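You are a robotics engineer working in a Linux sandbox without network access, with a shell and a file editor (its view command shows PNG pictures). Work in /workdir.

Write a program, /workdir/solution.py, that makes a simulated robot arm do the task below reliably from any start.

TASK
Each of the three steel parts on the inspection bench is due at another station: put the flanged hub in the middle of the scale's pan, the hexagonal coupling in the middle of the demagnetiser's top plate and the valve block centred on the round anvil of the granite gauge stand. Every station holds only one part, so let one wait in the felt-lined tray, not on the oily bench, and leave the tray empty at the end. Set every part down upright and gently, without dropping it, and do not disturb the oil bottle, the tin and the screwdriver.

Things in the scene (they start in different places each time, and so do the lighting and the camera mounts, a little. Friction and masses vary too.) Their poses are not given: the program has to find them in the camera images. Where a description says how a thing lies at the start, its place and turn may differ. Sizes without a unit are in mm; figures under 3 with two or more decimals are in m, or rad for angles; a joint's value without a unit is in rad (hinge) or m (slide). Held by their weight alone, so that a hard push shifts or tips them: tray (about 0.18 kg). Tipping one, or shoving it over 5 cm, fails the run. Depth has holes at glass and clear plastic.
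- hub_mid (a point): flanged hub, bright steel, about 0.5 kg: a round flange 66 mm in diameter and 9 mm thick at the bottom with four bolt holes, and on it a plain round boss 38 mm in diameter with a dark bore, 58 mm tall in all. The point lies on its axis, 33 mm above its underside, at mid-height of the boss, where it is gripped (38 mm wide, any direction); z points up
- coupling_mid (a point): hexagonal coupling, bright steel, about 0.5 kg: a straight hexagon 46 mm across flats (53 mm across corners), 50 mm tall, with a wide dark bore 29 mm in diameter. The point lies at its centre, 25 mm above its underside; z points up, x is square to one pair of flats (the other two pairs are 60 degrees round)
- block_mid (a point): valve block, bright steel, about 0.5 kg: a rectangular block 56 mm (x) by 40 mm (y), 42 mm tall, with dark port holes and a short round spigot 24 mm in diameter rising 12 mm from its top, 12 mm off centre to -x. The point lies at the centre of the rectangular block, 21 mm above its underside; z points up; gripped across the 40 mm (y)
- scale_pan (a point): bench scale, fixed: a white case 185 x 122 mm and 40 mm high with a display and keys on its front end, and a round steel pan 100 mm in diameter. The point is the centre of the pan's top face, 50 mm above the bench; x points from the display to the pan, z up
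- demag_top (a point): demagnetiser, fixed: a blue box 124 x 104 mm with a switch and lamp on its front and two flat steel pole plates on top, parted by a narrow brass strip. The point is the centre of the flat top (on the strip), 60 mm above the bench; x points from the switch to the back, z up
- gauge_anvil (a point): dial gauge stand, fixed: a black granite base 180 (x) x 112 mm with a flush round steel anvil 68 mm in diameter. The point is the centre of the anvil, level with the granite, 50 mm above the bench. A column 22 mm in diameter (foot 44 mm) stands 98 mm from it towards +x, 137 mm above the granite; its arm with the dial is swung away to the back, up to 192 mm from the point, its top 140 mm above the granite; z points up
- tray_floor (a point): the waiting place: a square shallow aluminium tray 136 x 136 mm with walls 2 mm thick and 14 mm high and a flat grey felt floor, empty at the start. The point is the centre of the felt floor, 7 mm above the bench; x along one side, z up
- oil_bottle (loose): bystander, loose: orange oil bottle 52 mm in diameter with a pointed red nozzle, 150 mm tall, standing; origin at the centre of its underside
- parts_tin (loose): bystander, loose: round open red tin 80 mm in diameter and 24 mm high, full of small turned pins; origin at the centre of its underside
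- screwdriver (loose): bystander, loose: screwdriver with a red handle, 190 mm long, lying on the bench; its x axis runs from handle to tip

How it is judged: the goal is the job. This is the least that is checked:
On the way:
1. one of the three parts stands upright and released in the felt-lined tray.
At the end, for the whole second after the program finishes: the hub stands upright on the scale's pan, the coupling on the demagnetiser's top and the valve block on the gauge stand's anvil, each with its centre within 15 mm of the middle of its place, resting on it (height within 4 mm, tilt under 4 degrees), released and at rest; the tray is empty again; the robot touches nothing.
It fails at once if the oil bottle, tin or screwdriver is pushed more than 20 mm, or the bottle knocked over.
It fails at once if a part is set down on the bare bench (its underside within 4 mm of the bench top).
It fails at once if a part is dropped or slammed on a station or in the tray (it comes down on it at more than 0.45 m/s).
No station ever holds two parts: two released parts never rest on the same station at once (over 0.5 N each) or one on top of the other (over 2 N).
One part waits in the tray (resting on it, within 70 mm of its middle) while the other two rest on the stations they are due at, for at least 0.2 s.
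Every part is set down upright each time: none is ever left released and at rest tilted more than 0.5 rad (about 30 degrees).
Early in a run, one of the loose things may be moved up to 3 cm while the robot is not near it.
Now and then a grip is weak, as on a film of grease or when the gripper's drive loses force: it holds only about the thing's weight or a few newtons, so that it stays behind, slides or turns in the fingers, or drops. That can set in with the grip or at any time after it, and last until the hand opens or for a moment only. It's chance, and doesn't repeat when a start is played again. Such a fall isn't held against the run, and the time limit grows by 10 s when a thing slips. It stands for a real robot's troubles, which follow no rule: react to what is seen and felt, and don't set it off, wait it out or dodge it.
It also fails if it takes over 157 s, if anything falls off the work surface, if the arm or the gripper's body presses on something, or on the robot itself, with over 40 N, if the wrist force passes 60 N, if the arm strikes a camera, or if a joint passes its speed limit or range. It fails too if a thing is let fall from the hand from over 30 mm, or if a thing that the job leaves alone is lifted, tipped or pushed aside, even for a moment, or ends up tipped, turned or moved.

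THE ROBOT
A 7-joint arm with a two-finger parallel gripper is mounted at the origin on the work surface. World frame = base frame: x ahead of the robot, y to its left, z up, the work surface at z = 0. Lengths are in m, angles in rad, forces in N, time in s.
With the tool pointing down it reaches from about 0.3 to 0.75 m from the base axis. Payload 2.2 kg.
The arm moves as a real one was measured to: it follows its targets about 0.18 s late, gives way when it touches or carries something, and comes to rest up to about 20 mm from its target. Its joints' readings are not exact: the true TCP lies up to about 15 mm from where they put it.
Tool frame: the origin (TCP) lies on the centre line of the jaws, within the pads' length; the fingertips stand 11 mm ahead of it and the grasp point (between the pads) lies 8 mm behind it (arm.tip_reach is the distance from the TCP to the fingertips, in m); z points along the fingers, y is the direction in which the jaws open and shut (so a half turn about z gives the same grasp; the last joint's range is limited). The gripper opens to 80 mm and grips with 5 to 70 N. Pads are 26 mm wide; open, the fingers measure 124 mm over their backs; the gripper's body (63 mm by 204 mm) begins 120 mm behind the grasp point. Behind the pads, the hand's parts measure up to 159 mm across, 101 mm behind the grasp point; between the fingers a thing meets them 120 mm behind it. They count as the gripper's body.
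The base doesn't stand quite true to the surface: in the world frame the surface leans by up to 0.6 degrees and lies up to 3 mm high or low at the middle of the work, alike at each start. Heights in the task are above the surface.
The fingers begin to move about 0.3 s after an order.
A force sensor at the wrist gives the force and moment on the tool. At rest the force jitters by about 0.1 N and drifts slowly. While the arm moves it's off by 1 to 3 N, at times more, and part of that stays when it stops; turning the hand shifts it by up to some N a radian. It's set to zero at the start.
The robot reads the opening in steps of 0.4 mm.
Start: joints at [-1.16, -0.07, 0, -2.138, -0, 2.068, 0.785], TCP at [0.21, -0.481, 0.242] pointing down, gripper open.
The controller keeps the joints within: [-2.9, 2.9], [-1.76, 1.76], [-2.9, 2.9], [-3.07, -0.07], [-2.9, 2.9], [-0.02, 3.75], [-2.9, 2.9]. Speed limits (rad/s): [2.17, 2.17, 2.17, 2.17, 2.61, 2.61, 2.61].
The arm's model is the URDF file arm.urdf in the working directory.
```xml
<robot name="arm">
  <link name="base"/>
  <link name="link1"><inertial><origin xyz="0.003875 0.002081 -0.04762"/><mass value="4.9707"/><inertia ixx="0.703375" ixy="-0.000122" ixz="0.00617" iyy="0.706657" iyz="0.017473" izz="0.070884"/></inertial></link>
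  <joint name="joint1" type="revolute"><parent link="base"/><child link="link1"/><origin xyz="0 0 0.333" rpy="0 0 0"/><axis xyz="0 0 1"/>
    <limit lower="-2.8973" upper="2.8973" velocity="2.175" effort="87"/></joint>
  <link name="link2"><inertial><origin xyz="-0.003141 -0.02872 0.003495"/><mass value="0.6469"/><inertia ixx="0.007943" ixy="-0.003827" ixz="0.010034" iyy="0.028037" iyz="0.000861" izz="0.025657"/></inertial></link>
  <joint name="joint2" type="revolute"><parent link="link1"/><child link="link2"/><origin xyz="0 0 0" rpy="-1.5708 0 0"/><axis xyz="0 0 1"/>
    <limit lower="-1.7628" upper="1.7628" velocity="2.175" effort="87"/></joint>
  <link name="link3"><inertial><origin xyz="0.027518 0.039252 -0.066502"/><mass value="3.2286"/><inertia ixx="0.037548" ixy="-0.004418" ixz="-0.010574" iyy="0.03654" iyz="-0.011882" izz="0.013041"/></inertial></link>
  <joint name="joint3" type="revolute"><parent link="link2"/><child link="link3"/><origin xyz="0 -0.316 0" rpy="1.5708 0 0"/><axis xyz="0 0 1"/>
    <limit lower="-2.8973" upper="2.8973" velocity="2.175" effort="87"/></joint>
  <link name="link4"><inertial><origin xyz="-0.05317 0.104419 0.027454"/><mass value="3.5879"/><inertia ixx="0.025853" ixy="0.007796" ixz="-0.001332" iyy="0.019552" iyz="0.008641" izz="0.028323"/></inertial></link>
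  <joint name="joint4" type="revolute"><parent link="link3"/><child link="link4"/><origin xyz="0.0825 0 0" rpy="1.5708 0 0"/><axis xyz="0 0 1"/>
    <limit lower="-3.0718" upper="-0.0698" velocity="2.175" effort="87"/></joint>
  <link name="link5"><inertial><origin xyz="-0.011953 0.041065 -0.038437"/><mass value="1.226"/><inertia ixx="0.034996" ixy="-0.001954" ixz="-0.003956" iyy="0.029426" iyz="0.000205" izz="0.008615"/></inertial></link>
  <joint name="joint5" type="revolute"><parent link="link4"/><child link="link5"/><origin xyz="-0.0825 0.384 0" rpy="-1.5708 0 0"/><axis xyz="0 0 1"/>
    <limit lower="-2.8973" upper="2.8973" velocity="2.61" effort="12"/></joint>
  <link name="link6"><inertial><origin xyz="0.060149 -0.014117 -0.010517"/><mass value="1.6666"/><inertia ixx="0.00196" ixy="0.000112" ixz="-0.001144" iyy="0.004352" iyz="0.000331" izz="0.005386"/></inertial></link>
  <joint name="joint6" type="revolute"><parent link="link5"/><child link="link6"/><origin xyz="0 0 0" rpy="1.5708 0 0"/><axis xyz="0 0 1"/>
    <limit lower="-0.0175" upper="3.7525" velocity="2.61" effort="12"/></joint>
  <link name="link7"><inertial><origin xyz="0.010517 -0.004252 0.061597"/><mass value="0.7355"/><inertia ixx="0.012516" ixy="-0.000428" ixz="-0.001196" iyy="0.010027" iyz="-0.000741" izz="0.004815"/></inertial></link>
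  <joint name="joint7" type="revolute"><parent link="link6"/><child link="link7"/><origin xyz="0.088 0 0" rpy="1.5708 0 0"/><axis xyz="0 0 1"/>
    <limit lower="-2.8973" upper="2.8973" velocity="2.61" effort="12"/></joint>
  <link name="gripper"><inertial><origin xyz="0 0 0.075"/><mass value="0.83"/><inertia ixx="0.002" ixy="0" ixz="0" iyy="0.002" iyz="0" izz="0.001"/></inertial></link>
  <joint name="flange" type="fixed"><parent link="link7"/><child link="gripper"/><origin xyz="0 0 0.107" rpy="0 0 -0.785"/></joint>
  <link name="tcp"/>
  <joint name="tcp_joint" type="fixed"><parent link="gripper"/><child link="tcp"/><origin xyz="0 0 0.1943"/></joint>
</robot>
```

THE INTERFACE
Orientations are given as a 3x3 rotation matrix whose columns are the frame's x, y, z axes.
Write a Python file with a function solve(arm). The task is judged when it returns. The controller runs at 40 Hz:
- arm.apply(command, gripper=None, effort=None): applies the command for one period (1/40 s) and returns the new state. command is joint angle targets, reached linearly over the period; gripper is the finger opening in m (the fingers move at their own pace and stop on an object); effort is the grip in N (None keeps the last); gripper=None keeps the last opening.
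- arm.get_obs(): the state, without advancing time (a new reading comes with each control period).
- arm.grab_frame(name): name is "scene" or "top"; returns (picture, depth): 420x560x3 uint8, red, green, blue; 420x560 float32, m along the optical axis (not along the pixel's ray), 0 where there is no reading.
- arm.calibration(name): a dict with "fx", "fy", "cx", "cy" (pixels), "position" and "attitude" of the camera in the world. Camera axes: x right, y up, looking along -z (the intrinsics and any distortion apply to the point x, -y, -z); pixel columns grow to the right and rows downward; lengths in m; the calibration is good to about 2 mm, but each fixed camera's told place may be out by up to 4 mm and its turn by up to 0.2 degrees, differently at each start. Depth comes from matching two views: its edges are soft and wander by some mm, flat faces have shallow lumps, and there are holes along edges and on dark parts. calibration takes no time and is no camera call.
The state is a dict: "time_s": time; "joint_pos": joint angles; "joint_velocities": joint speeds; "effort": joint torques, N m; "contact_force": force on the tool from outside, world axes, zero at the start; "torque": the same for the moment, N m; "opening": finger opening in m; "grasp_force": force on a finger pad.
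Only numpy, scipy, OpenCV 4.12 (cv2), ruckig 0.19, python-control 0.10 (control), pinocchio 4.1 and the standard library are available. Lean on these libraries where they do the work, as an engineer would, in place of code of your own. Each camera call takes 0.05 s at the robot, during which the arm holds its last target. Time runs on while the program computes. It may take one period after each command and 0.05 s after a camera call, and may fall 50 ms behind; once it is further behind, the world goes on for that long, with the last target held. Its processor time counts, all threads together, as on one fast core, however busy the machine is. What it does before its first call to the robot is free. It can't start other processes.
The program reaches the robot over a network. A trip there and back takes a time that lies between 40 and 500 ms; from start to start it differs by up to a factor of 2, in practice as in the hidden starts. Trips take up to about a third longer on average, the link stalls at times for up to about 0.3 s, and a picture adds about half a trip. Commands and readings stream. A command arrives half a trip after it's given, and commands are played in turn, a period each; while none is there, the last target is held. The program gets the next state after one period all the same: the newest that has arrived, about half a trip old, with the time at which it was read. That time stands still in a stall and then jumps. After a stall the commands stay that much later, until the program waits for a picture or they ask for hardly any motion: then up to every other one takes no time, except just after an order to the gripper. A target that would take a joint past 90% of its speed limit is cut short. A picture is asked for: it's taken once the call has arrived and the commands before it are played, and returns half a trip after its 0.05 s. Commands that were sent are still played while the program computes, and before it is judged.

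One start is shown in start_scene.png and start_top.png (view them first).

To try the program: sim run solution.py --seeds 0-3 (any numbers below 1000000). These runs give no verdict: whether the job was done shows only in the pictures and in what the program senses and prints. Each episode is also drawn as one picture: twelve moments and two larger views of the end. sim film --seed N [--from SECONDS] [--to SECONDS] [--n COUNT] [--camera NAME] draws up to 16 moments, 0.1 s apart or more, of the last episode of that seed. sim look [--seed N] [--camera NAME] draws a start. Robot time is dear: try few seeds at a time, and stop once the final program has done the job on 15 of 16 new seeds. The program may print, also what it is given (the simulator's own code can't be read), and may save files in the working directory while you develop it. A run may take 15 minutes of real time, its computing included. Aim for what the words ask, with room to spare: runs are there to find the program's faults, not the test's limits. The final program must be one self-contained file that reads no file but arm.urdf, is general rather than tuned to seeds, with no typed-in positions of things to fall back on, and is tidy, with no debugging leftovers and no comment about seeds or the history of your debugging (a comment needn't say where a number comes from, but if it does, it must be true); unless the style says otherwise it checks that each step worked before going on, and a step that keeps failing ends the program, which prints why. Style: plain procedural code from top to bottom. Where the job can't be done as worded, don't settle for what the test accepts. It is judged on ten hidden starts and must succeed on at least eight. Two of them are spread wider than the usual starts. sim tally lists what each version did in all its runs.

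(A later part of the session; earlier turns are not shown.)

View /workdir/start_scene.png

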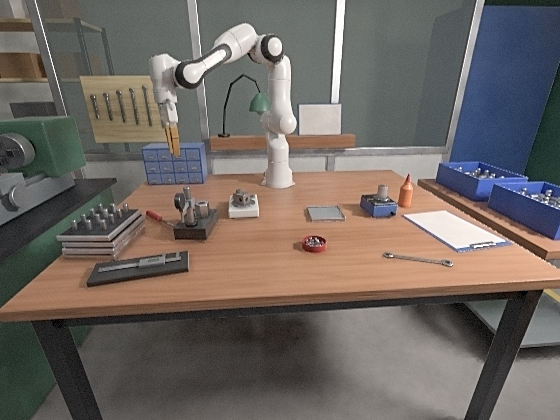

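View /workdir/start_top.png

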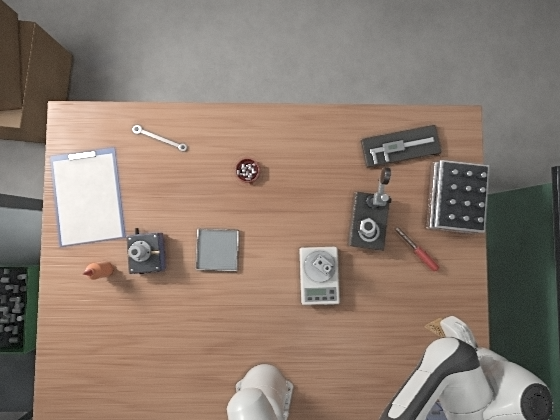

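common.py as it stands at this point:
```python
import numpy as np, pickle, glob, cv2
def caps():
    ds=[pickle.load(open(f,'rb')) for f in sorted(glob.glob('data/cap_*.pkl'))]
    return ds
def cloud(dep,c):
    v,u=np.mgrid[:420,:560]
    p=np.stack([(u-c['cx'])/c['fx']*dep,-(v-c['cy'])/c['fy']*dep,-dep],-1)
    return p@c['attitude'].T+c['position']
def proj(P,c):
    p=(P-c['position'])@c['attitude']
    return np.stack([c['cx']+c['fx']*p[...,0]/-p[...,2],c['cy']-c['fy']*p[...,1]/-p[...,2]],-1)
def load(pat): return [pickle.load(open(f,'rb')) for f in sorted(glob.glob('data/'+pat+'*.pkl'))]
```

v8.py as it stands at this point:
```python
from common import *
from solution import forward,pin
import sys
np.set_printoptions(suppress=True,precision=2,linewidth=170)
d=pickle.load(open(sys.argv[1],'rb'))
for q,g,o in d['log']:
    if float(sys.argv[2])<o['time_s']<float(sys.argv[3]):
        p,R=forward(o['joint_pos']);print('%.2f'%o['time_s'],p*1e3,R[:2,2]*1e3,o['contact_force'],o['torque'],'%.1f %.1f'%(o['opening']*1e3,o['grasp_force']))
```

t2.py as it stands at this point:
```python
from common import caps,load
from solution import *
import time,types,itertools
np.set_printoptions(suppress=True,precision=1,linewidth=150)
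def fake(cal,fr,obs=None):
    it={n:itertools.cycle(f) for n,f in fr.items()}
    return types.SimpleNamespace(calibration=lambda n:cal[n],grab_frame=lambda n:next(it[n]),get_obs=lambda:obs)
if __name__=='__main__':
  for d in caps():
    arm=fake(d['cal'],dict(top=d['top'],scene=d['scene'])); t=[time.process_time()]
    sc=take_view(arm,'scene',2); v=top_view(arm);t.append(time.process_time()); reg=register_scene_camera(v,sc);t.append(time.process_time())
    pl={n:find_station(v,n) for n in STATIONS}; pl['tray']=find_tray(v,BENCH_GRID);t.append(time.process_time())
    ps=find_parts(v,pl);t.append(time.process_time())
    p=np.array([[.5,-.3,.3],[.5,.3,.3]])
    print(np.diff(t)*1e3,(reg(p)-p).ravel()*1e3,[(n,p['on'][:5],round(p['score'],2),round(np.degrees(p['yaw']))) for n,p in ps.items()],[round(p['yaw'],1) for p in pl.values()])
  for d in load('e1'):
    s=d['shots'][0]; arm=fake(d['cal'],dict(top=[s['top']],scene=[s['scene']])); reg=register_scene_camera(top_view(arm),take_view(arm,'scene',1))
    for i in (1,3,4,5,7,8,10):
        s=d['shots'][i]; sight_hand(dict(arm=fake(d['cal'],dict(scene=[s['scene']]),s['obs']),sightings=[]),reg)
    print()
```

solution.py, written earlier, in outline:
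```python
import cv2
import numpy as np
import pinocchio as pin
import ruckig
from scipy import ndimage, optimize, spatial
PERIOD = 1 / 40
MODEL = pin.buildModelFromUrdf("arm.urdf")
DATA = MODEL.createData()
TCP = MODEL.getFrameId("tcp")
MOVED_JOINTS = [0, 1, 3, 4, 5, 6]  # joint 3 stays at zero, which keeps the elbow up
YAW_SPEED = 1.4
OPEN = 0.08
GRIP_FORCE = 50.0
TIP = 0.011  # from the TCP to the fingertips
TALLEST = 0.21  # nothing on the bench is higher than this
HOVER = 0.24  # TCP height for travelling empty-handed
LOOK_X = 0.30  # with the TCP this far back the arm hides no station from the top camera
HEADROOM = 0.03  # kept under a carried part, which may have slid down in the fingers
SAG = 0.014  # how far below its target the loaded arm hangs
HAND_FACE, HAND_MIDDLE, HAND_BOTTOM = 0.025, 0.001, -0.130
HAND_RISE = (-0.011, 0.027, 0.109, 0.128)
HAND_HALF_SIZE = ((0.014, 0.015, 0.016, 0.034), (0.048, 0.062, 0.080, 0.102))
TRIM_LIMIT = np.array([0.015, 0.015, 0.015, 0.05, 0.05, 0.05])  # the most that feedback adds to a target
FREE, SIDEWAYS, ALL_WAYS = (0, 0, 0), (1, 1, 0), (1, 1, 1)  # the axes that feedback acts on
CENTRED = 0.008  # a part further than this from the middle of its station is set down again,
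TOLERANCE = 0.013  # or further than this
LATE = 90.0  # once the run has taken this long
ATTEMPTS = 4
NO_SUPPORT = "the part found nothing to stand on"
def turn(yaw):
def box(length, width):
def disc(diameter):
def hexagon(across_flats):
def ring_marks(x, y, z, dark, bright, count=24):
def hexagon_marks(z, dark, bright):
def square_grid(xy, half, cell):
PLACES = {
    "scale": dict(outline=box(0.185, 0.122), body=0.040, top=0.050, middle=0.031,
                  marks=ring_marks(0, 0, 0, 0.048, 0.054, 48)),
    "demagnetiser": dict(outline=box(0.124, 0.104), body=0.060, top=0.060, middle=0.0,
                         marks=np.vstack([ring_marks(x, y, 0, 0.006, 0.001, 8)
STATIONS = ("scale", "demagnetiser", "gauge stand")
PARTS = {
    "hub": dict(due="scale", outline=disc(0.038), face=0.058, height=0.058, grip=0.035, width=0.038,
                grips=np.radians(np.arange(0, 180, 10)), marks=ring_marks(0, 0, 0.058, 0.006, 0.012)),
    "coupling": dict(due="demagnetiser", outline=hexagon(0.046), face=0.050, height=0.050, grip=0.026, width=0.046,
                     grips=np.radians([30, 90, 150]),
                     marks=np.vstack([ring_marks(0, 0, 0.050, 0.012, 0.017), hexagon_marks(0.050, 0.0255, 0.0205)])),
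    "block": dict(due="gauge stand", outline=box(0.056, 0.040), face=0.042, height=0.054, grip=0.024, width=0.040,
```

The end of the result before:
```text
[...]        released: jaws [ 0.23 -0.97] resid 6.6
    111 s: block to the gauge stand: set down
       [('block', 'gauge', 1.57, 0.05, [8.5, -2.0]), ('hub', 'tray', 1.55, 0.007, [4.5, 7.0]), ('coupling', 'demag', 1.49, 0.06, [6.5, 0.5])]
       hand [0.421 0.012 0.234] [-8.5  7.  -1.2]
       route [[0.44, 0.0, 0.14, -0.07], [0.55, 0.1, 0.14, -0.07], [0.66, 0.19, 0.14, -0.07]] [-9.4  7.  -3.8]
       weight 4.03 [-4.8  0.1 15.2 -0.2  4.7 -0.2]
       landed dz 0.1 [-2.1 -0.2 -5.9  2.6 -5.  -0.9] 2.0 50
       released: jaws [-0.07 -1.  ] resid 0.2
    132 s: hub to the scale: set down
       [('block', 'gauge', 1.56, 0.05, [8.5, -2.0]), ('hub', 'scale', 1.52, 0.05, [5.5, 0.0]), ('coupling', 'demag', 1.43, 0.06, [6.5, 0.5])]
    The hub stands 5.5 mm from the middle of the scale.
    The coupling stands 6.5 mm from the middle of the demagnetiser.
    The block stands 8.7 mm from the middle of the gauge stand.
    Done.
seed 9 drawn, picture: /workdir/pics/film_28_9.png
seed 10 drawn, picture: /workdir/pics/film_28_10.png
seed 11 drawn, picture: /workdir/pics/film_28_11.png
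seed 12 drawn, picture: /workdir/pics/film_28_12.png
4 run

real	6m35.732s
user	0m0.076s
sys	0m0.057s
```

```bash
cd /workdir; cat > v9.py <<'E'
from common import *
from solution import forward,pin
np.set_printoptions(suppress=True,precision=1,linewidth=170)
for f in sorted(glob.glob('data/run_*')):
    d=pickle.load(open(f,'rb')); L=d['log']; print(f)
    g=np.array([x[1] for x in L]); F=np.array([o['contact_force'] for _,_,o in L]);T=np.array([o['torque'] for _,_,o in L])
    zc=np.array([forward(q)[0][2] for q,_,_ in L])
    for i in np.where(np.diff(g)<0)[0]:
        j=i+np.argmax(zc[i:]>zc[i]+.0275)+14
        F0,T0=F[i-4:i+12].mean(0),T[i-4:i+12].mean(0);F1,T1=F[j:j+10].mean(0),T[j:j+10].mean(0)
        W=F0[2]-F1[2]; dT=T1-T0; p,R=forward(L[j][2]['joint_pos'])
        if W<2.5 or g[j]>0: continue
        r=np.array([dT[1],-dT[0]])/W; r2=r-R[:2,2]*.2
        print('  t%5.1f'%L[i][2]['time_s'],p[:2]*1e3,'yaw %.1f'%np.arctan2(R[1,0],R[0,0]),'op %.1f'%(L[j][2]['opening']*1e3),'W %.1f'%W,'dF',(F1-F0)[:2],'world',r2*1e3,'tool',r2@R[:2,:2]*1e3)
E
python v9.py; python v8.py data/run_1799218982377778.pkl 97.3 99.6 | awk 'NR%2'
```

```text
data/run_1799217409407205.pkl
  t 10.0 [597.2 124.9] yaw 0.0 op 35.4 W 4.8 dF [ 0.1 -0.1] world [-11.1   4. ] tool [-11.1  -4.2]
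  t 30.5 [ 588.7 -113.6] yaw 0.1 op 44.2 W 4.0 dF [-0. -0.] world [-6.9  6. ] tool [-6.2 -6.7]
  t 63.6 [ 394.6 -264.8] yaw -0.1 op 38.0 W 5.9 dF [ 0.1 -0.2] world [-6.5  8.5] tool [-7.1 -8. ]
data/run_1799217409513878.pkl
  t  7.6 [ 587.8 -255. ] yaw 0.1 op 35.4 W 5.0 dF [-0.2 -0.1] world [1.2 6.4] tool [ 1.7 -6.3]
  t 28.0 [633.1 207.4] yaw -0.3 op 43.8 W 4.1 dF [-0.2 -0. ] world [4.3 5.1] tool [ 2.9 -6. ]
  t 47.3 [ 456.5 -100.9] yaw 0.7 op 38.0 W 4.6 dF [0.  0.1] world [-6.4  6.8] tool [-0.6 -9.3]
  t 65.6 [427.8 176.8] yaw -0.0 op 35.4 W 5.1 dF [-0.2 -0. ] world [-0.2  3.7] tool [-0.2 -3.7]
data/run_1799217809620527.pkl
  t  8.7 [514.6 157.9] yaw 1.3 op 33.9 W 4.1 dF [-0.1  0.3] world [-3.2  9.4] tool [ 8.3 -5.4]
  t 30.4 [597.6 343.8] yaw -0.0 op 43.4 W 4.6 dF [-0.1 -0. ] world [1.  5.3] tool [ 0.9 -5.3]
  t 66.5 [ 458.4 -407.1] yaw -1.8 op 38.0 W 4.5 dF [-0.1  0.1] world [-1.1 -1.2] tool [1.4 0.8]
  t 87.4 [ 493.4 -152.3] yaw 1.2 op 34.3 W 4.3 dF [ 0.1 -0. ] world [-3.3  1.6] tool [ 0.4 -3.6]
  t105.3 [ 463.8 -409.8] yaw 0.7 op 34.3 W 4.1 dF [-0.  0.] world [2.9 5.5] tool [ 5.7 -2.5]
data/run_1799217809622846.pkl
  t  9.2 [536.1  -6.4] yaw 1.3 op 34.3 W 5.2 dF [0.3 0.2] world [-9.5  8.2] tool [  5.2 -11.4]
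  t 30.3 [412.6 292. ] yaw 0.5 op 43.4 W 5.3 dF [-0.1 -0.1] world [1.2 6.1] tool [ 3.9 -4.9]
  t 49.4 [ 397.9 -194.3] yaw -0.5 op 37.6 W 5.3 dF [0.  0.1] world [1.4 1.2] tool [ 0.5 -1.8]
  t 84.7 [ 612.3 -316.1] yaw 0.9 op 34.3 W 4.8 dF [0.2 0.1] world [-4.4  9.4] tool [ 5. -9.]
data/run_1799217809625328.pkl
  t  9.5 [ 585.9 -219.9] yaw 1.1 op 35.4 W 4.0 dF [0. 0.] world [-8.   3.5] tool [-0.4 -8.7]
  t 32.3 [ 549.1 -386. ] yaw 0.3 op 44.2 W 4.4 dF [-0.1 -0.1] world [-6.3  6.8] tool [-3.5 -8.5]
  t 54.8 [406.9 379.4] yaw 2.1 op 38.0 W 5.9 dF [ 0.1 -0. ] world [-10.2   3.3] tool [ 8.3 -6.7]
  t 76.6 [418.4 202.8] yaw 1.4 op 35.4 W 4.0 dF [ 0.1 -0.1] world [-7.6  8.8] tool [ 7.2 -9.1]
  t 96.7 [ 534. -378.] yaw 0.2 op 38.0 W 5.8 dF [-0.1 -0.1] world [-4.5  7.4] tool [-2.8 -8.3]
data/run_1799217809629934.pkl
  t  8.4 [543.5  88.3] yaw 1.3 op 35.4 W 5.2 dF [-0.1  0.1] world [-5.7  8.5] tool [ 6.6 -7.8]
  t 30.4 [587.1 269.1] yaw 0.3 op 44.2 W 4.7 dF [ 0.1 -0. ] world [0.3 6.5] tool [ 2.2 -6.2]
  t 50.0 [522.6 -69.5] yaw 0.6 op 38.0 W 5.6 dF [0.  0.3] world [-2.3  6.3] tool [ 1.5 -6.6]
  t 69.1 [ 523.5 -249.7] yaw 1.0 op 35.4 W 5.3 dF [-0.1 -0. ] world [-5.2  3.3] tool [ 0.  -6.1]
  t 87.9 [553.5  96.9] yaw 1.3 op 44.2 W 4.6 dF [ 0.  -0.1] world [-3.4  5.3] tool [ 4.4 -4.6]
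data/run_1799218326825584.pkl
  t  9.3 [ 590.8 -120.8] yaw 1.2 op 35.4 W 5.0 dF [0.2 0.1] world [-7.9  5. ] tool [ 2.  -9.1]
  t 32.0 [ 426.3 -333. ] yaw 0.1 op 44.2 W 5.4 dF [ 0. -0.] world [-1.7  8.4] tool [-0.7 -8.5]
  t 53.1 [464.8 182.1] yaw -0.0 op 38.0 W 5.3 dF [ 0.2 -0.1] world [-6.3  0.7] tool [-6.3 -0.7]
  t 76.4 [590.1 323.7] yaw 1.2 op 33.9 W 3.0 dF [-0.2  0.2] world [30.6 -2.1] tool [ 7.9 29.6]
  t 92.4 [590.7 324.7] yaw 1.3 op 33.9 W 4.6 dF [-0.2 -0.1] world [-7.5  7.2] tool [ 4.7 -9.3]
data/run_1799218326978984.pkl
  t 10.0 [521.  159.8] yaw 1.3 op 35.4 W 4.1 dF [0.2 0.1] world [-5.3 12.6] tool [10.9 -8.2]
  t 32.0 [603.8 346.4] yaw 0.0 op 44.2 W 4.7 dF [0.1 0. ] world [-8.2  1.2] tool [-8.2 -1.2]
  t 53.8 [ 480.8 -417.6] yaw -1.8 op 38.0 W 4.8 dF [0.1 0.1] world [-2.6  7.6] tool [-6.8  4.4]
  t 76.5 [ 485.9 -148. ] yaw 1.2 op 35.0 W 4.1 dF [0.4 0. ] world [-8.9  6.8] tool [  3.4 -10.7]
data/run_1799218327069667.pkl
  t  8.8 [ 532.5 -110.7] yaw 1.3 op 35.0 W 6.1 dF [ 0.2 -0.1] world [-6.9  6.1] tool [ 3.6 -8.4]
  t 28.5 [540.1 225.8] yaw -0.2 op 43.8 W 3.8 dF [ 0.1 -0. ] world [-0.7  4.2] tool [-1.7 -3.9]
  t 47.2 [449.8  71.3] yaw -0.2 op 38.0 W 4.9 dF [0.1 0.2] world [-5.8  3.6] tool [-6.5 -2.1]
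  t 69.3 [ 407.1 -277.8] yaw 1.0 op 33.2 W 4.2 dF [-0.1  0.2] world [10.7 -2.2] tool [ 4.2 10.1]
data/run_1799218327230284.pkl
  t  9.8 [ 552.9 -222.7] yaw 1.1 op 35.4 W 3.9 dF [-0.4  0.1] world [-6.2  0. ] tool [-2.7 -5.5]
  t 34.2 [397.4 391.7] yaw 0.6 op 43.8 W 5.7 dF [ 0.1 -0.1] world [-6.6  0.6] tool [-5.1 -4.3]
  t 57.5 [439.7 113.6] yaw -0.4 op 38.0 W 6.0 dF [0.3 0.2] world [-9.6 -0.8] tool [-8.5  4.6]
  t 80.0 [ 488.3 -429.3] yaw 0.7 op 35.0 W 4.1 dF [-0.1  0.1] world [-4.5  4.9] tool [-0.3 -6.6]
  t101.6 [ 550.6 -215.1] yaw 0.7 op 44.2 W 5.2 dF [-0.1  0.1] world [-6.3  5. ] tool [-1.5 -7.9]
data/run_1799218982377778.pkl
  t  8.2 [ 491.4 -172.7] yaw -0.0 op 35.0 W 5.1 dF [ 0.4 -0.2] world [-13.2   6.7] tool [-13.3  -6.4]
  t 29.3 [504.7 383.3] yaw 0.4 op 44.2 W 3.4 dF [-0.2 -0. ] world [-2.8  8.5] tool [ 0.7 -9. ]
  t 52.4 [ 523.3 -436. ] yaw 0.7 op 38.3 W 6.1 dF [0.1 0.1] world [-12.1   3.2] tool [ -6.9 -10.5]
  t 74.7 [560.9  10.8] yaw -0.1 op 35.0 W 5.3 dF [0.1 0.1] world [-10.9   5.5] tool [-11.3  -4.7]
  t109.5 [ 494.9 -429.6] yaw -0.0 op 33.6 W 5.4 dF [-0.  0.] world [-13.8   8.1] tool [-13.9  -7.9]
data/run_1799218982395977.pkl
  t  8.9 [ 502.3 -208. ] yaw -0.1 op 35.0 W 4.2 dF [0.3 0. ] world [-5.5  7.8] tool [-6.1 -7.4]
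  t 32.0 [478.4 378.1] yaw 0.6 op 44.2 W 5.1 dF [0.5 0.3] world [-13.4   1.2] tool [-10.7  -8.1]
  t 54.0 [ 518.2 -202. ] yaw -0.5 op 43.8 W 5.3 dF [ 0.1 -0.1] world [-7.   6.3] tool [-9.2 -2. ]
  t 75.0 [ 514.4 -202.4] yaw 0.5 op 44.2 W 5.4 dF [-0.   0.3] world [-8.6  8.3] tool [ -3.5 -11.5]
  t 97.3 [658.7 186.7] yaw 0.6 op 38.0 W 6.9 dF [-0.2  0. ] world [-6.1  4.4] tool [-2.7 -7.1]
  t118.6 [439.9   3.3] yaw -0.1 op 35.0 W 4.0 dF [-0. -0.] world [-12.5   4.7] tool [-12.8  -3.9]
data/run_1799218982483043.pkl
  t  9.5 [ 604.5 -332.4] yaw 0.0 op 35.0 W 4.2 dF [ 0.2 -0.1] world [-9. 10.] tool [ -8.8 -10.1]
  t 33.4 [ 555.5 -184.7] yaw 0.6 op 44.2 W 4.7 dF [0.1 0.2] world [-8.   6.8] tool [ -3.2 -10. ]
  t 53.6 [452.8  -1.4] yaw 0.8 op 38.3 W 5.6 dF [ 0.5 -0.2] world [-14.1   5.7] tool [ -6.4 -13.8]
  t 73.7 [ 559.5 -165.3] yaw 0.3 op 38.0 W 6.2 dF [ 0.3 -0.3] world [-8.7  5.8] tool [-6.2 -8.4]
  t 94.8 [535.9 283.4] yaw 0.0 op 35.0 W 4.4 dF [ 0.2 -0. ] world [-8.4  2. ] tool [-8.4 -2. ]
data/run_1799218982717769.pkl
  t 10.6 [626.4 192.7] yaw 0.1 op 35.0 W 4.5 dF [ 0.1 -0.1] world [-8.9  3. ] tool [-8.7 -3.6]
  t 33.1 [ 475.4 -359.6] yaw -0.2 op 44.2 W 3.7 dF [ 0.2 -0. ] world [-7.2  6.2] tool [-8.2 -4.9]
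  t 55.5 [512.7 -81.1] yaw 1.0 op 38.0 W 4.6 dF [ 0.2 -0. ] world [-10.    5.3] tool [ -1.2 -11.3]
  t 76.1 [ 488.7 -377.4] yaw 0.3 op 37.6 W 5.1 dF [ 0.5 -0. ] world [-8.5  2.9] tool [-7.3 -5.2]
  t110.9 [490.5 316.5] yaw 0.0 op 33.9 W 4.1 dF [ 0.2 -0.2] world [-12.5  -3.1] tool [-12.6   2.7]
97.33 [ 529.12 -431.39   87.86] [ 3.63 -4.89] [-0.6   0.35 -0.22] [-0.03  0.06 -0.  ] 55.1 0.0
97.38 [ 529.13 -431.38   87.86] [ 3.61 -4.89] [-0.75  0.3  -0.12] [-0.04  0.06 -0.  ] 49.3 0.0
97.42 [ 529.14 -431.4    87.88] [ 3.68 -4.93] [-0.87 -1.24 -0.84] [-0.56  0.1   0.02] 45.3 1.3
97.46 [ 529.09 -431.83   87.97] [ 3.96 -5.45] [-0.99 -0.53 -0.82] [-0.25  0.02  0.03] 42.0 0.2
97.53 [ 528.83 -432.35   87.98] [ 4.12 -5.5 ] [-1.61  1.87  3.99] [ 0.23  0.32 -0.01] 35.4 36.2
97.58 [ 528.89 -432.41   88.06] [ 4.26 -5.61] [-1.38  0.71 -0.24] [-0.1   0.36 -0.02] 35.0 49.9
97.62 [ 528.88 -432.42   88.06] [ 4.26 -5.63] [-1.3   1.06  0.22] [ 0.08  0.25 -0.01] 35.0 49.9
97.67 [ 528.89 -432.42   88.07] [ 4.26 -5.64] [-1.33  1.04  0.28] [ 0.06  0.27 -0.03] 35.0 49.9
97.73 [ 529.46 -432.47   88.32] [ 5.4  -6.04] [ 5.75  0.47 -1.9 ] [-0.08 -2.03 -0.03] 32.8 31.2
97.78 [ 532.03 -432.69   89.27] [11.15 -7.91] [0.58 0.27 0.99] [ 0.01 -0.14 -0.  ] 24.8 0.0
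97.83 [ 532.31 -432.74   89.51] [11.53 -8.26] [-0.67  0.25  0.07] [-0.05  0.13  0.02] 13.1 0.0
97.88 [ 532.17 -432.81   89.3 ] [11.31 -8.09] [-0.61  0.14  0.18] [-0.02  0.11  0.02] 4.7 0.0
97.91 [ 532.09 -432.84   89.16] [11.17 -7.98] [-0.58  0.03  0.4 ] [-0.05  0.09  0.  ] 2.9 0.0
97.98 [ 531.98 -432.75   88.77] [10.72 -7.6 ] [-0.52  0.29 -0.32] [-0.02  0.07  0.02] 0.7 0.0
98.03 [ 531.93 -432.74   88.63] [10.55 -7.51] [-0.62  0.15 -0.09] [-0.04  0.07 -0.01] 0.4 0.0
98.08 [ 531.9  -432.72   88.51] [10.44 -7.37] [-0.61  0.22 -0.11] [-0.03  0.07  0.01] 0.4 0.0
98.12 [ 531.88 -432.67   88.43] [10.31 -7.28] [-0.47 -0.07 -0.19] [-0.03  0.06  0.01] 0.4 0.0
98.18 [ 531.88 -432.67   88.41] [10.31 -7.27] [-0.53  0.03 -0.09] [-0.05  0.06 -0.01] 2.2 0.0
98.22 [ 531.87 -432.68   88.41] [10.32 -7.28] [-0.65  0.14  0.02] [-0.05  0.05 -0.  ] 5.1 0.0
98.27 [ 531.87 -432.68   88.4 ] [10.29 -7.28] [-0.59  0.11 -0.14] [-0.04  0.06  0.  ] 8.8 0.0
98.33 [ 531.86 -432.69   88.41] [10.29 -7.28] [-0.54 -0.04 -0.12] [-0.05  0.06  0.  ] 15.3 0.0
98.38 [ 531.88 -432.69   88.43] [10.33 -7.32] [-0.47  0.03 -0.17] [-0.04  0.06  0.  ] 20.4 0.0
98.43 [ 531.86 -432.69   88.4 ] [10.27 -7.29] [-0.44  0.16 -0.2 ] [-0.02  0.06  0.02] 25.2 0.0
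98.47 [ 531.87 -432.66   88.39] [10.27 -7.26] [-0.47  0.08 -0.17] [-0.06  0.07 -0.  ] 29.6 0.0
98.53 [ 531.87 -432.67   88.4 ] [10.28 -7.27] [-0.52  0.15 -0.19] [-0.04  0.06 -0.01] 34.3 0.0
98.58 [ 531.85 -432.7    88.4 ] [10.28 -7.28] [-0.43  0.08 -0.15] [-0.05  0.07 -0.03] 39.4 0.0
98.63 [ 531.87 -432.68   88.41] [10.31 -7.29] [-0.48  0.17 -0.24] [-0.06  0.07  0.02] 45.3 0.0
98.67 [ 531.89 -432.66   88.42] [10.33 -7.27] [-0.59  0.16 -0.09] [-0.05  0.06  0.  ] 49.3 0.0
98.72 [ 531.88 -432.68   88.42] [10.33 -7.3 ] [-0.52  0.18  0.01] [-0.04  0.05  0.01] 53.7 0.0
98.78 [ 531.88 -432.7    88.43] [10.33 -7.32] [-0.47  0.07 -0.15] [-0.06  0.06 -0.01] 60.2 0.0
98.82 [ 531.85 -432.69   88.4 ] [10.3  -7.25] [-0.57  0.23 -0.03] [-0.03  0.05  0.02] 63.5 0.0
98.88 [ 531.87 -432.68   88.42] [10.28 -7.3 ] [-0.65  0.06 -0.1 ] [-0.03  0.06  0.  ] 70.4 0.0
98.92 [ 531.86 -432.69   88.4 ] [10.28 -7.3 ] [-0.39  0.08 -0.11] [-0.04  0.06  0.01] 73.7 0.0
98.97 [ 531.89 -432.66   88.41] [10.32 -7.28] [-0.58  0.12 -0.14] [-0.04  0.07 -0.  ] 78.1 0.0
99.03 [ 531.89 -432.67   88.43] [10.33 -7.29] [-0.46  0.14 -0.04] [-0.03  0.08  0.01] 79.2 0.0
99.08 [ 531.9  -432.67   88.43] [10.35 -7.32] [-0.42  0.14 -0.08] [-0.05  0.07  0.01] 79.9 0.0
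99.13 [ 531.89 -432.65   88.41] [10.29 -7.27] [-0.36  0.21 -0.13] [-0.04  0.09  0.  ] 79.9 0.0
99.17 [ 531.87 -432.69   88.4 ] [10.3  -7.28] [-0.66  0.15 -0.22] [-0.05  0.06  0.02] 79.9 0.0
99.22 [ 531.86 -432.69   88.41] [10.3  -7.26] [-0.57  0.2  -0.13] [-0.04  0.08  0.  ] 79.9 0.0
99.28 [ 531.88 -432.69   88.42] [10.33 -7.3 ] [-0.49  0.1  -0.07] [-0.03  0.07  0.01] 79.9 0.0
99.33 [ 531.88 -432.69   88.42] [10.32 -7.31] [-0.65  0.11 -0.14] [-0.05  0.07 -0.  ] 79.9 0.0
99.38 [ 531.96 -432.75   88.52] [10.49 -7.43] [-0.4   0.18 -0.57] [-0.    0.11  0.  ] 79.9 0.0
99.42 [ 532.39 -433.1    89.08] [11.4  -8.16] [-1.    0.32 -0.92] [-0.02  0.08 -0.  ] 79.9 0.0
99.47 [ 532.99 -433.56   90.25] [12.23 -8.86] [-1.21 -0.   -1.16] [-0.03  0.07 -0.  ] 79.9 0.0
99.53 [ 533.66 -434.12   93.57] [12.21 -8.84] [-0.21  0.37 -1.74] [-0.06  0.08  0.02] 79.9 0.0
99.58 [ 534.19 -434.54   99.68] [11.29 -8.03] [ 0.01  0.39 -1.43] [-0.04  0.1   0.  ] 79.9 0.0
```

```bash
cd /workdir; cat > ds.py <<'E'
from t2 import *
import glob,pickle,os
out=pickle.load(open('ds.pkl','rb')) if os.path.exists('ds.pkl') else {}
for f in sorted(glob.glob('data/run_*')):
    if f in out: continue
    d=pickle.load(open(f,'rb')); L=d['log']; S=d['shots']
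    tops=[(S[k][3],[S[k][1],S[k+1][1]]) for k in range(len(S)-1) if S[k][0]=='top' and S[k+1][0]=='top' and S[k][3]==S[k+1][3]]
    v=top_view(fake(d['cal'],dict(top=tops[0][1]))); pl={n:find_station(v,n) for n in STATIONS}; pl['tray']=find_tray(v,BENCH_GRID,.6)
    looks=[]
    for i,fr in tops:
        if i and forward(L[i-1][2]['joint_pos'])[0][2]<.2: continue
        w=top_view(fake(d['cal'],dict(top=fr)),v['bench']); follow_tray(w,pl); looks.append((i,find_parts(w,pl)))
    g=np.array([x[1] for x in L]); F=np.array([o['contact_force'] for _,_,o in L]);T=np.array([o['torque'] for _,_,o in L])
    zc=np.array([forward(q)[0][2] for q,_,_ in L]); ev=[]
    for i,r in zip(np.where(np.diff(g)<0)[0],np.where(np.diff(g)>0)[0]):
        j=i+np.argmax(zc[i:]>zc[i]+.0275)+14
        W=(F[i-4:i+12].mean(0)-F[j:j+10].mean(0))[2]; dT=T[j:j+10].mean(0)-T[i-4:i+12].mean(0)
        if W<3.2 or g[j]>0 or min(o['grasp_force'] for _,_,o in L[j-20:r])<30: continue
        p,R=forward(L[j][2]['joint_pos']); a=(np.array([dT[1],-dT[0]])/W-R[:2,2]*.2)
        before=[x for k,x in looks if k<i][-1]; after=[x for k,x in looks if k>r][0]
        q0=L[i+10][2]['joint_pos']; q1=L[r+10][2]['joint_pos']
        n=min(before,key=lambda n:np.linalg.norm(before[n]['xy']-forward(q0)[0][:2]))
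        if n not in after: continue
        ev.append(dict(name=n,q0=q0,q1=q1,xy0=before[n]['xy'],xy1=after[n]['xy'],a=a@R[:2,:2],drag=abs(F[r+30:r+38,2].mean())>1.5,i=i))
    out[f]=dict(ev=ev,places=pl)
pickle.dump(out,open('ds.pkl','wb'))
for f,o in out.items():
    print(f)
    for e in o['ev']:
        p0,R0=forward(e['q0']);p1,R1=forward(e['q1']); al=(e['xy0']-p0[:2])@R0[:2,0]
        e1=e['xy1']-p1[:2]
        print('  %-8s'%e['name'],'pick',p0[:2]*1e3,'yaw %.1f'%np.arctan2(R0[1,0],R0[0,0]),'along-torque %.1f'%((al-e['a'][0])*1e3),'| place',p1[:2]*1e3,'yaw %.1f'%np.arctan2(R1[1,0],R1[0,0]),'along-torque %.1f'%((e1@R1[:2,0]-e['a'][0])*1e3),'jaw %.1f'%(e1@R1[:2,1]*1e3),'world',(e1-R1[:2,0]*e['a'][0])*1e3,'DRAG'*int(e['drag']))
E
OPENBLAS_NUM_THREADS=1 python ds.py
```

```text
data/run_1799217409407205.pkl
  hub      pick [593.2 124. ] yaw 0.0 along-torque 3.5 | place [422.  397.5] yaw 0.0 along-torque 1.2 jaw -5.7 world [1.1 5.7] 
  coupling pick [ 583.1 -112.5] yaw 0.1 along-torque 2.2 | place [605.3 128.3] yaw 0.1 along-torque -1.4 jaw -12.1 world [-2.6 11.9] 
  block    pick [ 390.9 -261.5] yaw -0.1 along-torque 4.0 | place [ 596.1 -117.9] yaw -0.1 along-torque 0.5 jaw -13.0 world [ 1.4 12.9] 
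data/run_1799217409513878.pkl
  hub      pick [ 586.3 -253.5] yaw 0.1 along-torque 2.1 | place [430.5 180. ] yaw 0.1 along-torque -2.5 jaw -2.6 world [-2.7  2.4] 
  coupling pick [630.7 206.6] yaw -0.3 along-torque -1.7 | place [ 594.4 -256.7] yaw -0.3 along-torque 1.3 jaw -9.6 world [3.8 9. ] 
  block    pick [ 457.  -100.7] yaw 0.7 along-torque 5.9 | place [629.8 186.5] yaw 0.3 along-torque 1.8 jaw -6.5 world [-0.5  6.7] 
  hub      pick [427.  176.5] yaw -0.0 along-torque 2.7 | place [ 462.  -103.5] yaw -0.0 along-torque 4.5 jaw -6.4 world [4.5 6.4] 
data/run_1799217809620527.pkl
  hub      pick [514.2 157.9] yaw 1.3 along-torque -1.2 | place [ 485.7 -155.5] yaw 1.2 along-torque 0.2 jaw 8.1 world [ 7.5 -3.1] DRAG
  coupling pick [595.1 342.3] yaw -0.0 along-torque -2.7 | place [522.1 160.1] yaw -0.0 along-torque -2.1 jaw -2.9 world [-2.   2.9] 
  block    pick [ 457.3 -406.2] yaw -1.8 along-torque -2.8 | place [601.3 328.9] yaw -0.2 along-torque -4.8 jaw 0.2 world [-4.7  0.9] 
  hub      pick [ 491.6 -151.7] yaw 1.2 along-torque 1.7 | place [ 473.5 -417. ] yaw 0.7 along-torque 1.1 jaw -9.2 world [-5.1  7.7] 
  hub      pick [ 462.5 -408.6] yaw 0.7 along-torque -1.1 | place [ 475.  -417.9] yaw 0.7 along-torque -1.0 jaw 4.1 world [ 1.8 -3.8] DRAG
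data/run_1799217809622846.pkl
  hub      pick [532.2  -6.3] yaw 1.3 along-torque -0.1 | place [ 595.  -307.3] yaw 0.9 along-torque 1.9 jaw 14.6 world [12.9 -7. ] DRAG
  coupling pick [412.4 291.8] yaw 0.5 along-torque -2.7 | place [533.3  -2.4] yaw 0.5 along-torque 1.2 jaw -5.1 world [-1.3  5.1] 
  block    pick [ 398.2 -194.5] yaw -0.5 along-torque -0.5 | place [398.1 281.6] yaw -0.2 along-torque -2.1 jaw 3.0 world [-2.6 -2.5] 
  hub      pick [ 605.1 -312.4] yaw 0.9 along-torque 0.7 | place [ 409.  -189.7] yaw 0.9 along-torque -2.3 jaw -5.1 world [-5.5  1.2] 
data/run_1799217809625328.pkl
  hub      pick [ 581.4 -218.2] yaw 1.1 along-torque 1.1 | place [422.7 213.2] yaw 1.1 along-torque -6.5 jaw -6.9 world [-9.  -2.8] 
  coupling pick [ 544.2 -382.6] yaw 0.3 along-torque 3.7 | place [ 587.4 -213.9] yaw 0.3 along-torque -0.2 jaw -9.8 world [-3.6  9.1] DRAG
  block    pick [406.6 379.1] yaw 2.1 along-torque -0.5 | place [ 529.1 -378.4] yaw 0.2 along-torque -5.8 jaw -9.1 world [-7.7  7.6] 
  hub      pick [417.1 202.3] yaw 1.4 along-torque -0.4 | place [412.7 374.9] yaw 1.4 along-torque -0.9 jaw -7.6 world [-7.6  0.6] 
  block    pick [ 531.8 -376.5] yaw 0.2 along-torque 2.7 | place [ 528.6 -378.9] yaw 0.2 along-torque 1.3 jaw -9.5 world [-0.9  9.6] 
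data/run_1799217809629934.pkl
  hub      pick [543.4  88.5] yaw 1.3 along-torque 1.6 | place [ 521.3 -254.9] yaw 1.1 along-torque 5.0 jaw 0.1 world [2.3 4.5] DRAG
  coupling pick [585.  268.2] yaw 0.3 along-torque 0.5 | place [551.5  96.1] yaw 0.3 along-torque 3.1 jaw -5.1 world [1.4 5.8] 
  block    pick [522.3 -69.3] yaw 0.6 along-torque 4.5 | place [588.2 291.1] yaw 0.1 along-torque -1.8 jaw -3.4 world [-1.9  3.4] 
  hub      pick [ 522.1 -249. ] yaw 1.0 along-torque 6.2 | place [522.1 -73.1] yaw 1.0 along-torque 3.4 jaw 2.7 world [4.1 1.5] DRAG
  coupling pick [552.7  96.8] yaw 1.3 along-torque 1.7 | place [546.   97.3] yaw 1.3 along-torque 1.3 jaw -2.8 world [-2.5  1.9] DRAG
data/run_1799218326825584.pkl
  hub      pick [ 588.1 -120.2] yaw 1.2 along-torque -0.3 | place [589.8 327. ] yaw 1.2 along-torque -6.1 jaw -9.9 world [-11.4  -2.4] 
  coupling pick [ 420.3 -328. ] yaw 0.1 along-torque 2.5 | place [ 587.4 -127.8] yaw 0.1 along-torque -1.0 jaw -6.6 world [-1.8  6.4] 
  block    pick [459.2 179.7] yaw -0.0 along-torque 2.8 | place [ 412.5 -334. ] yaw 0.0 along-torque 9.7 jaw -5.0 world [9.7 5. ] 
  hub      pick [585.7 321.5] yaw 1.3 along-torque -0.6 | place [459.5 170.2] yaw 1.3 along-torque -2.9 jaw -8.7 world [-9.2 -0.2] 
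data/run_1799218326978984.pkl
  hub      pick [513.2 156.5] yaw 1.3 along-torque -2.2 | place [ 483.2 -154.8] yaw 1.2 along-torque -1.1 jaw -9.6 world [-9.2  2.9] 
  coupling pick [599.8 343.9] yaw 0.0 along-torque 1.8 | place [524. 157.] yaw 0.0 along-torque 1.7 jaw -3.0 world [1.7 3. ] 
  block    pick [ 477.3 -414.8] yaw -1.8 along-torque 0.7 | place [605.  328.4] yaw -0.1 along-torque -1.9 jaw -1.5 world [-1.8  1.6] 
  hub      pick [ 477.  -145.4] yaw 1.2 along-torque 0.4 | place [ 477. -420.] yaw 0.7 along-torque 0.7 jaw -9.0 world [-5.3  7.3] 
data/run_1799218327069667.pkl
  hub      pick [ 527.5 -109.7] yaw 1.3 along-torque 1.6 | place [ 405.2 -277.9] yaw 0.9 along-torque 1.4 jaw -5.5 world [-3.5  4.5] 
  coupling pick [538.2 225.2] yaw -0.2 along-torque -2.7 | place [ 534.6 -114.3] yaw -0.2 along-torque -1.1 jaw -4.8 world [0.  4.9] 
  block    pick [450.2  71.4] yaw -0.2 along-torque 2.7 | place [530.4 233.9] yaw -0.2 along-torque 1.1 jaw 1.7 world [ 0.7 -1.9] 
  hub      pick [ 401.5 -274. ] yaw 1.0 along-torque 0.1 | place [458.5  74.9] yaw 1.0 along-torque -5.8 jaw -5.2 world [-7.6 -1.9] 
data/run_1799218327230284.pkl
  hub      pick [ 547.  -220.3] yaw 1.1 along-torque 1.4 | place [ 487.7 -425.1] yaw 0.6 along-torque 0.5 jaw -5.2 world [-2.5  4.6] 
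  coupling pick [393.2 388.2] yaw 0.6 along-torque 3.4 | place [ 545.  -221.8] yaw 0.6 along-torque 12.2 jaw -7.6 world [ 5.7 13.2] 
  block    pick [435.2 112.3] yaw -0.4 along-torque 5.4 | place [412.5 378.8] yaw -0.1 along-torque 2.9 jaw 2.3 world [ 2.8 -2.5] 
  hub      pick [ 482.1 -424. ] yaw 0.7 along-torque 2.2 | place [444.2 105.4] yaw 0.7 along-torque -6.7 jaw -6.0 world [-9.   0.2] 
  coupling pick [ 544.7 -212.7] yaw 0.7 along-torque 3.7 | place [ 542.5 -221.7] yaw 0.7 along-torque 1.8 jaw -7.9 world [-3.8  7.2] 
data/run_1799218982377778.pkl
  hub      pick [ 486.6 -170.1] yaw -0.0 along-torque 10.7 | place [557.8  10.9] yaw -0.0 along-torque 7.9 jaw -5.6 world [8.  5.4] 
  coupling pick [502.8 381.9] yaw 0.4 along-torque -0.1 | place [ 487.6 -171. ] yaw 0.4 along-torque 4.6 jaw -7.5 world [1.2 8.7] 
  block    pick [ 520.  -433.3] yaw 0.7 along-torque 6.8 | place [517.1 402.7] yaw 0.2 along-torque -4.7 jaw -4.9 world [-5.6  3.8] 
  hub      pick [552.3  10.5] yaw -0.1 along-torque 11.1 | place [ 518.7 -435.2] yaw -0.1 along-torque 16.4 jaw -9.6 world [17.   8.4] 
  hub      pick [ 491.1 -426. ] yaw -0.0 along-torque 9.7 | place [ 519.3 -435.5] yaw -0.0 along-torque 9.5 jaw -8.9 world [9.7 8.8] 
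data/run_1799218982395977.pkl
  hub      pick [ 496.4 -204.3] yaw -0.1 along-torque 1.0 | place [434.1   4.8] yaw -0.1 along-torque -0.8 jaw -4.7 world [-0.5  4.7] 
  coupling pick [473.9 374.5] yaw 0.6 along-torque 8.7 | place [ 510.  -204.4] yaw 0.6 along-torque 14.1 jaw -10.1 world [ 6.6 16.1] 
  coupling pick [ 511.8 -199.1] yaw -0.5 along-torque 2.9 | place [ 508.9 -203.3] yaw -0.5 along-torque 4.0 jaw -7.1 world [7.1 4.1] 
  coupling pick [ 510.8 -201.1] yaw 0.5 along-torque 4.2 | place [ 508.5 -204.8] yaw 0.5 along-torque 4.1 jaw -10.3 world [-1.4 11. ] 
  block    pick [656.9 185.4] yaw 0.6 along-torque 1.0 | place [481.5 375.9] yaw 0.2 along-torque -3.6 jaw -3.6 world [-4.3  2.7] 
  hub      pick [431.9   2.5] yaw -0.1 along-torque 7.9 | place [662.3 187.8] yaw -0.1 along-torque 5.7 jaw -6.1 world [6.2 5.7] 
data/run_1799218982483043.pkl
  hub      pick [ 600. -329.] yaw 0.0 along-torque -0.6 | place [538.2 285.5] yaw 0.0 along-torque -8.4 jaw 0.2 world [-8.4 -0.4] 
  coupling pick [ 548.4 -182.2] yaw 0.6 along-torque -1.5 | place [ 600.2 -330.9] yaw 0.6 along-torque 1.0 jaw -11.2 world [-5. 10.] 
  block    pick [449.4  -1.3] yaw 0.8 along-torque 1.6 | place [ 552.9 -165.9] yaw 0.4 along-torque 2.1 jaw -8.7 world [-1.5  8.9] 
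  block    pick [ 554.5 -163.5] yaw 0.3 along-torque -0.8 | place [ 550.7 -165.5] yaw 0.3 along-torque -1.0 jaw -8.5 world [-3.9  7.6] 
  hub      pick [530.5 280.2] yaw -0.0 along-torque -1.1 | place [456.7  -9.5] yaw -0.0 along-torque 0.5 jaw -2.5 world [0.5 2.5] 
data/run_1799218982717769.pkl
  hub      pick [624.1 190.2] yaw 0.1 along-torque 3.9 | place [484.1 323.5] yaw 0.1 along-torque 4.1 jaw 0.6 world [ 4.1 -0.3] 
  coupling pick [ 469.5 -355. ] yaw -0.2 along-torque 5.4 | place [637.7 193.6] yaw -0.2 along-torque 1.0 jaw -2.2 world [1.4 2. ] 
  block    pick [507.3 -80.3] yaw 1.0 along-torque 2.2 | place [ 482.3 -377.3] yaw 0.3 along-torque 1.8 jaw -8.5 world [-0.6  8.6] 
  block    pick [ 483.7 -373.4] yaw 0.3 along-torque 5.5 | place [ 481.6 -376.1] yaw 0.3 along-torque 5.1 jaw -8.6 world [2.4 9.7] 
  hub      pick [485.  312.8] yaw 0.0 along-torque 7.3 | place [518.  -85.1] yaw 0.0 along-torque 8.5 jaw -5.2 world [8.3 5.5]
```

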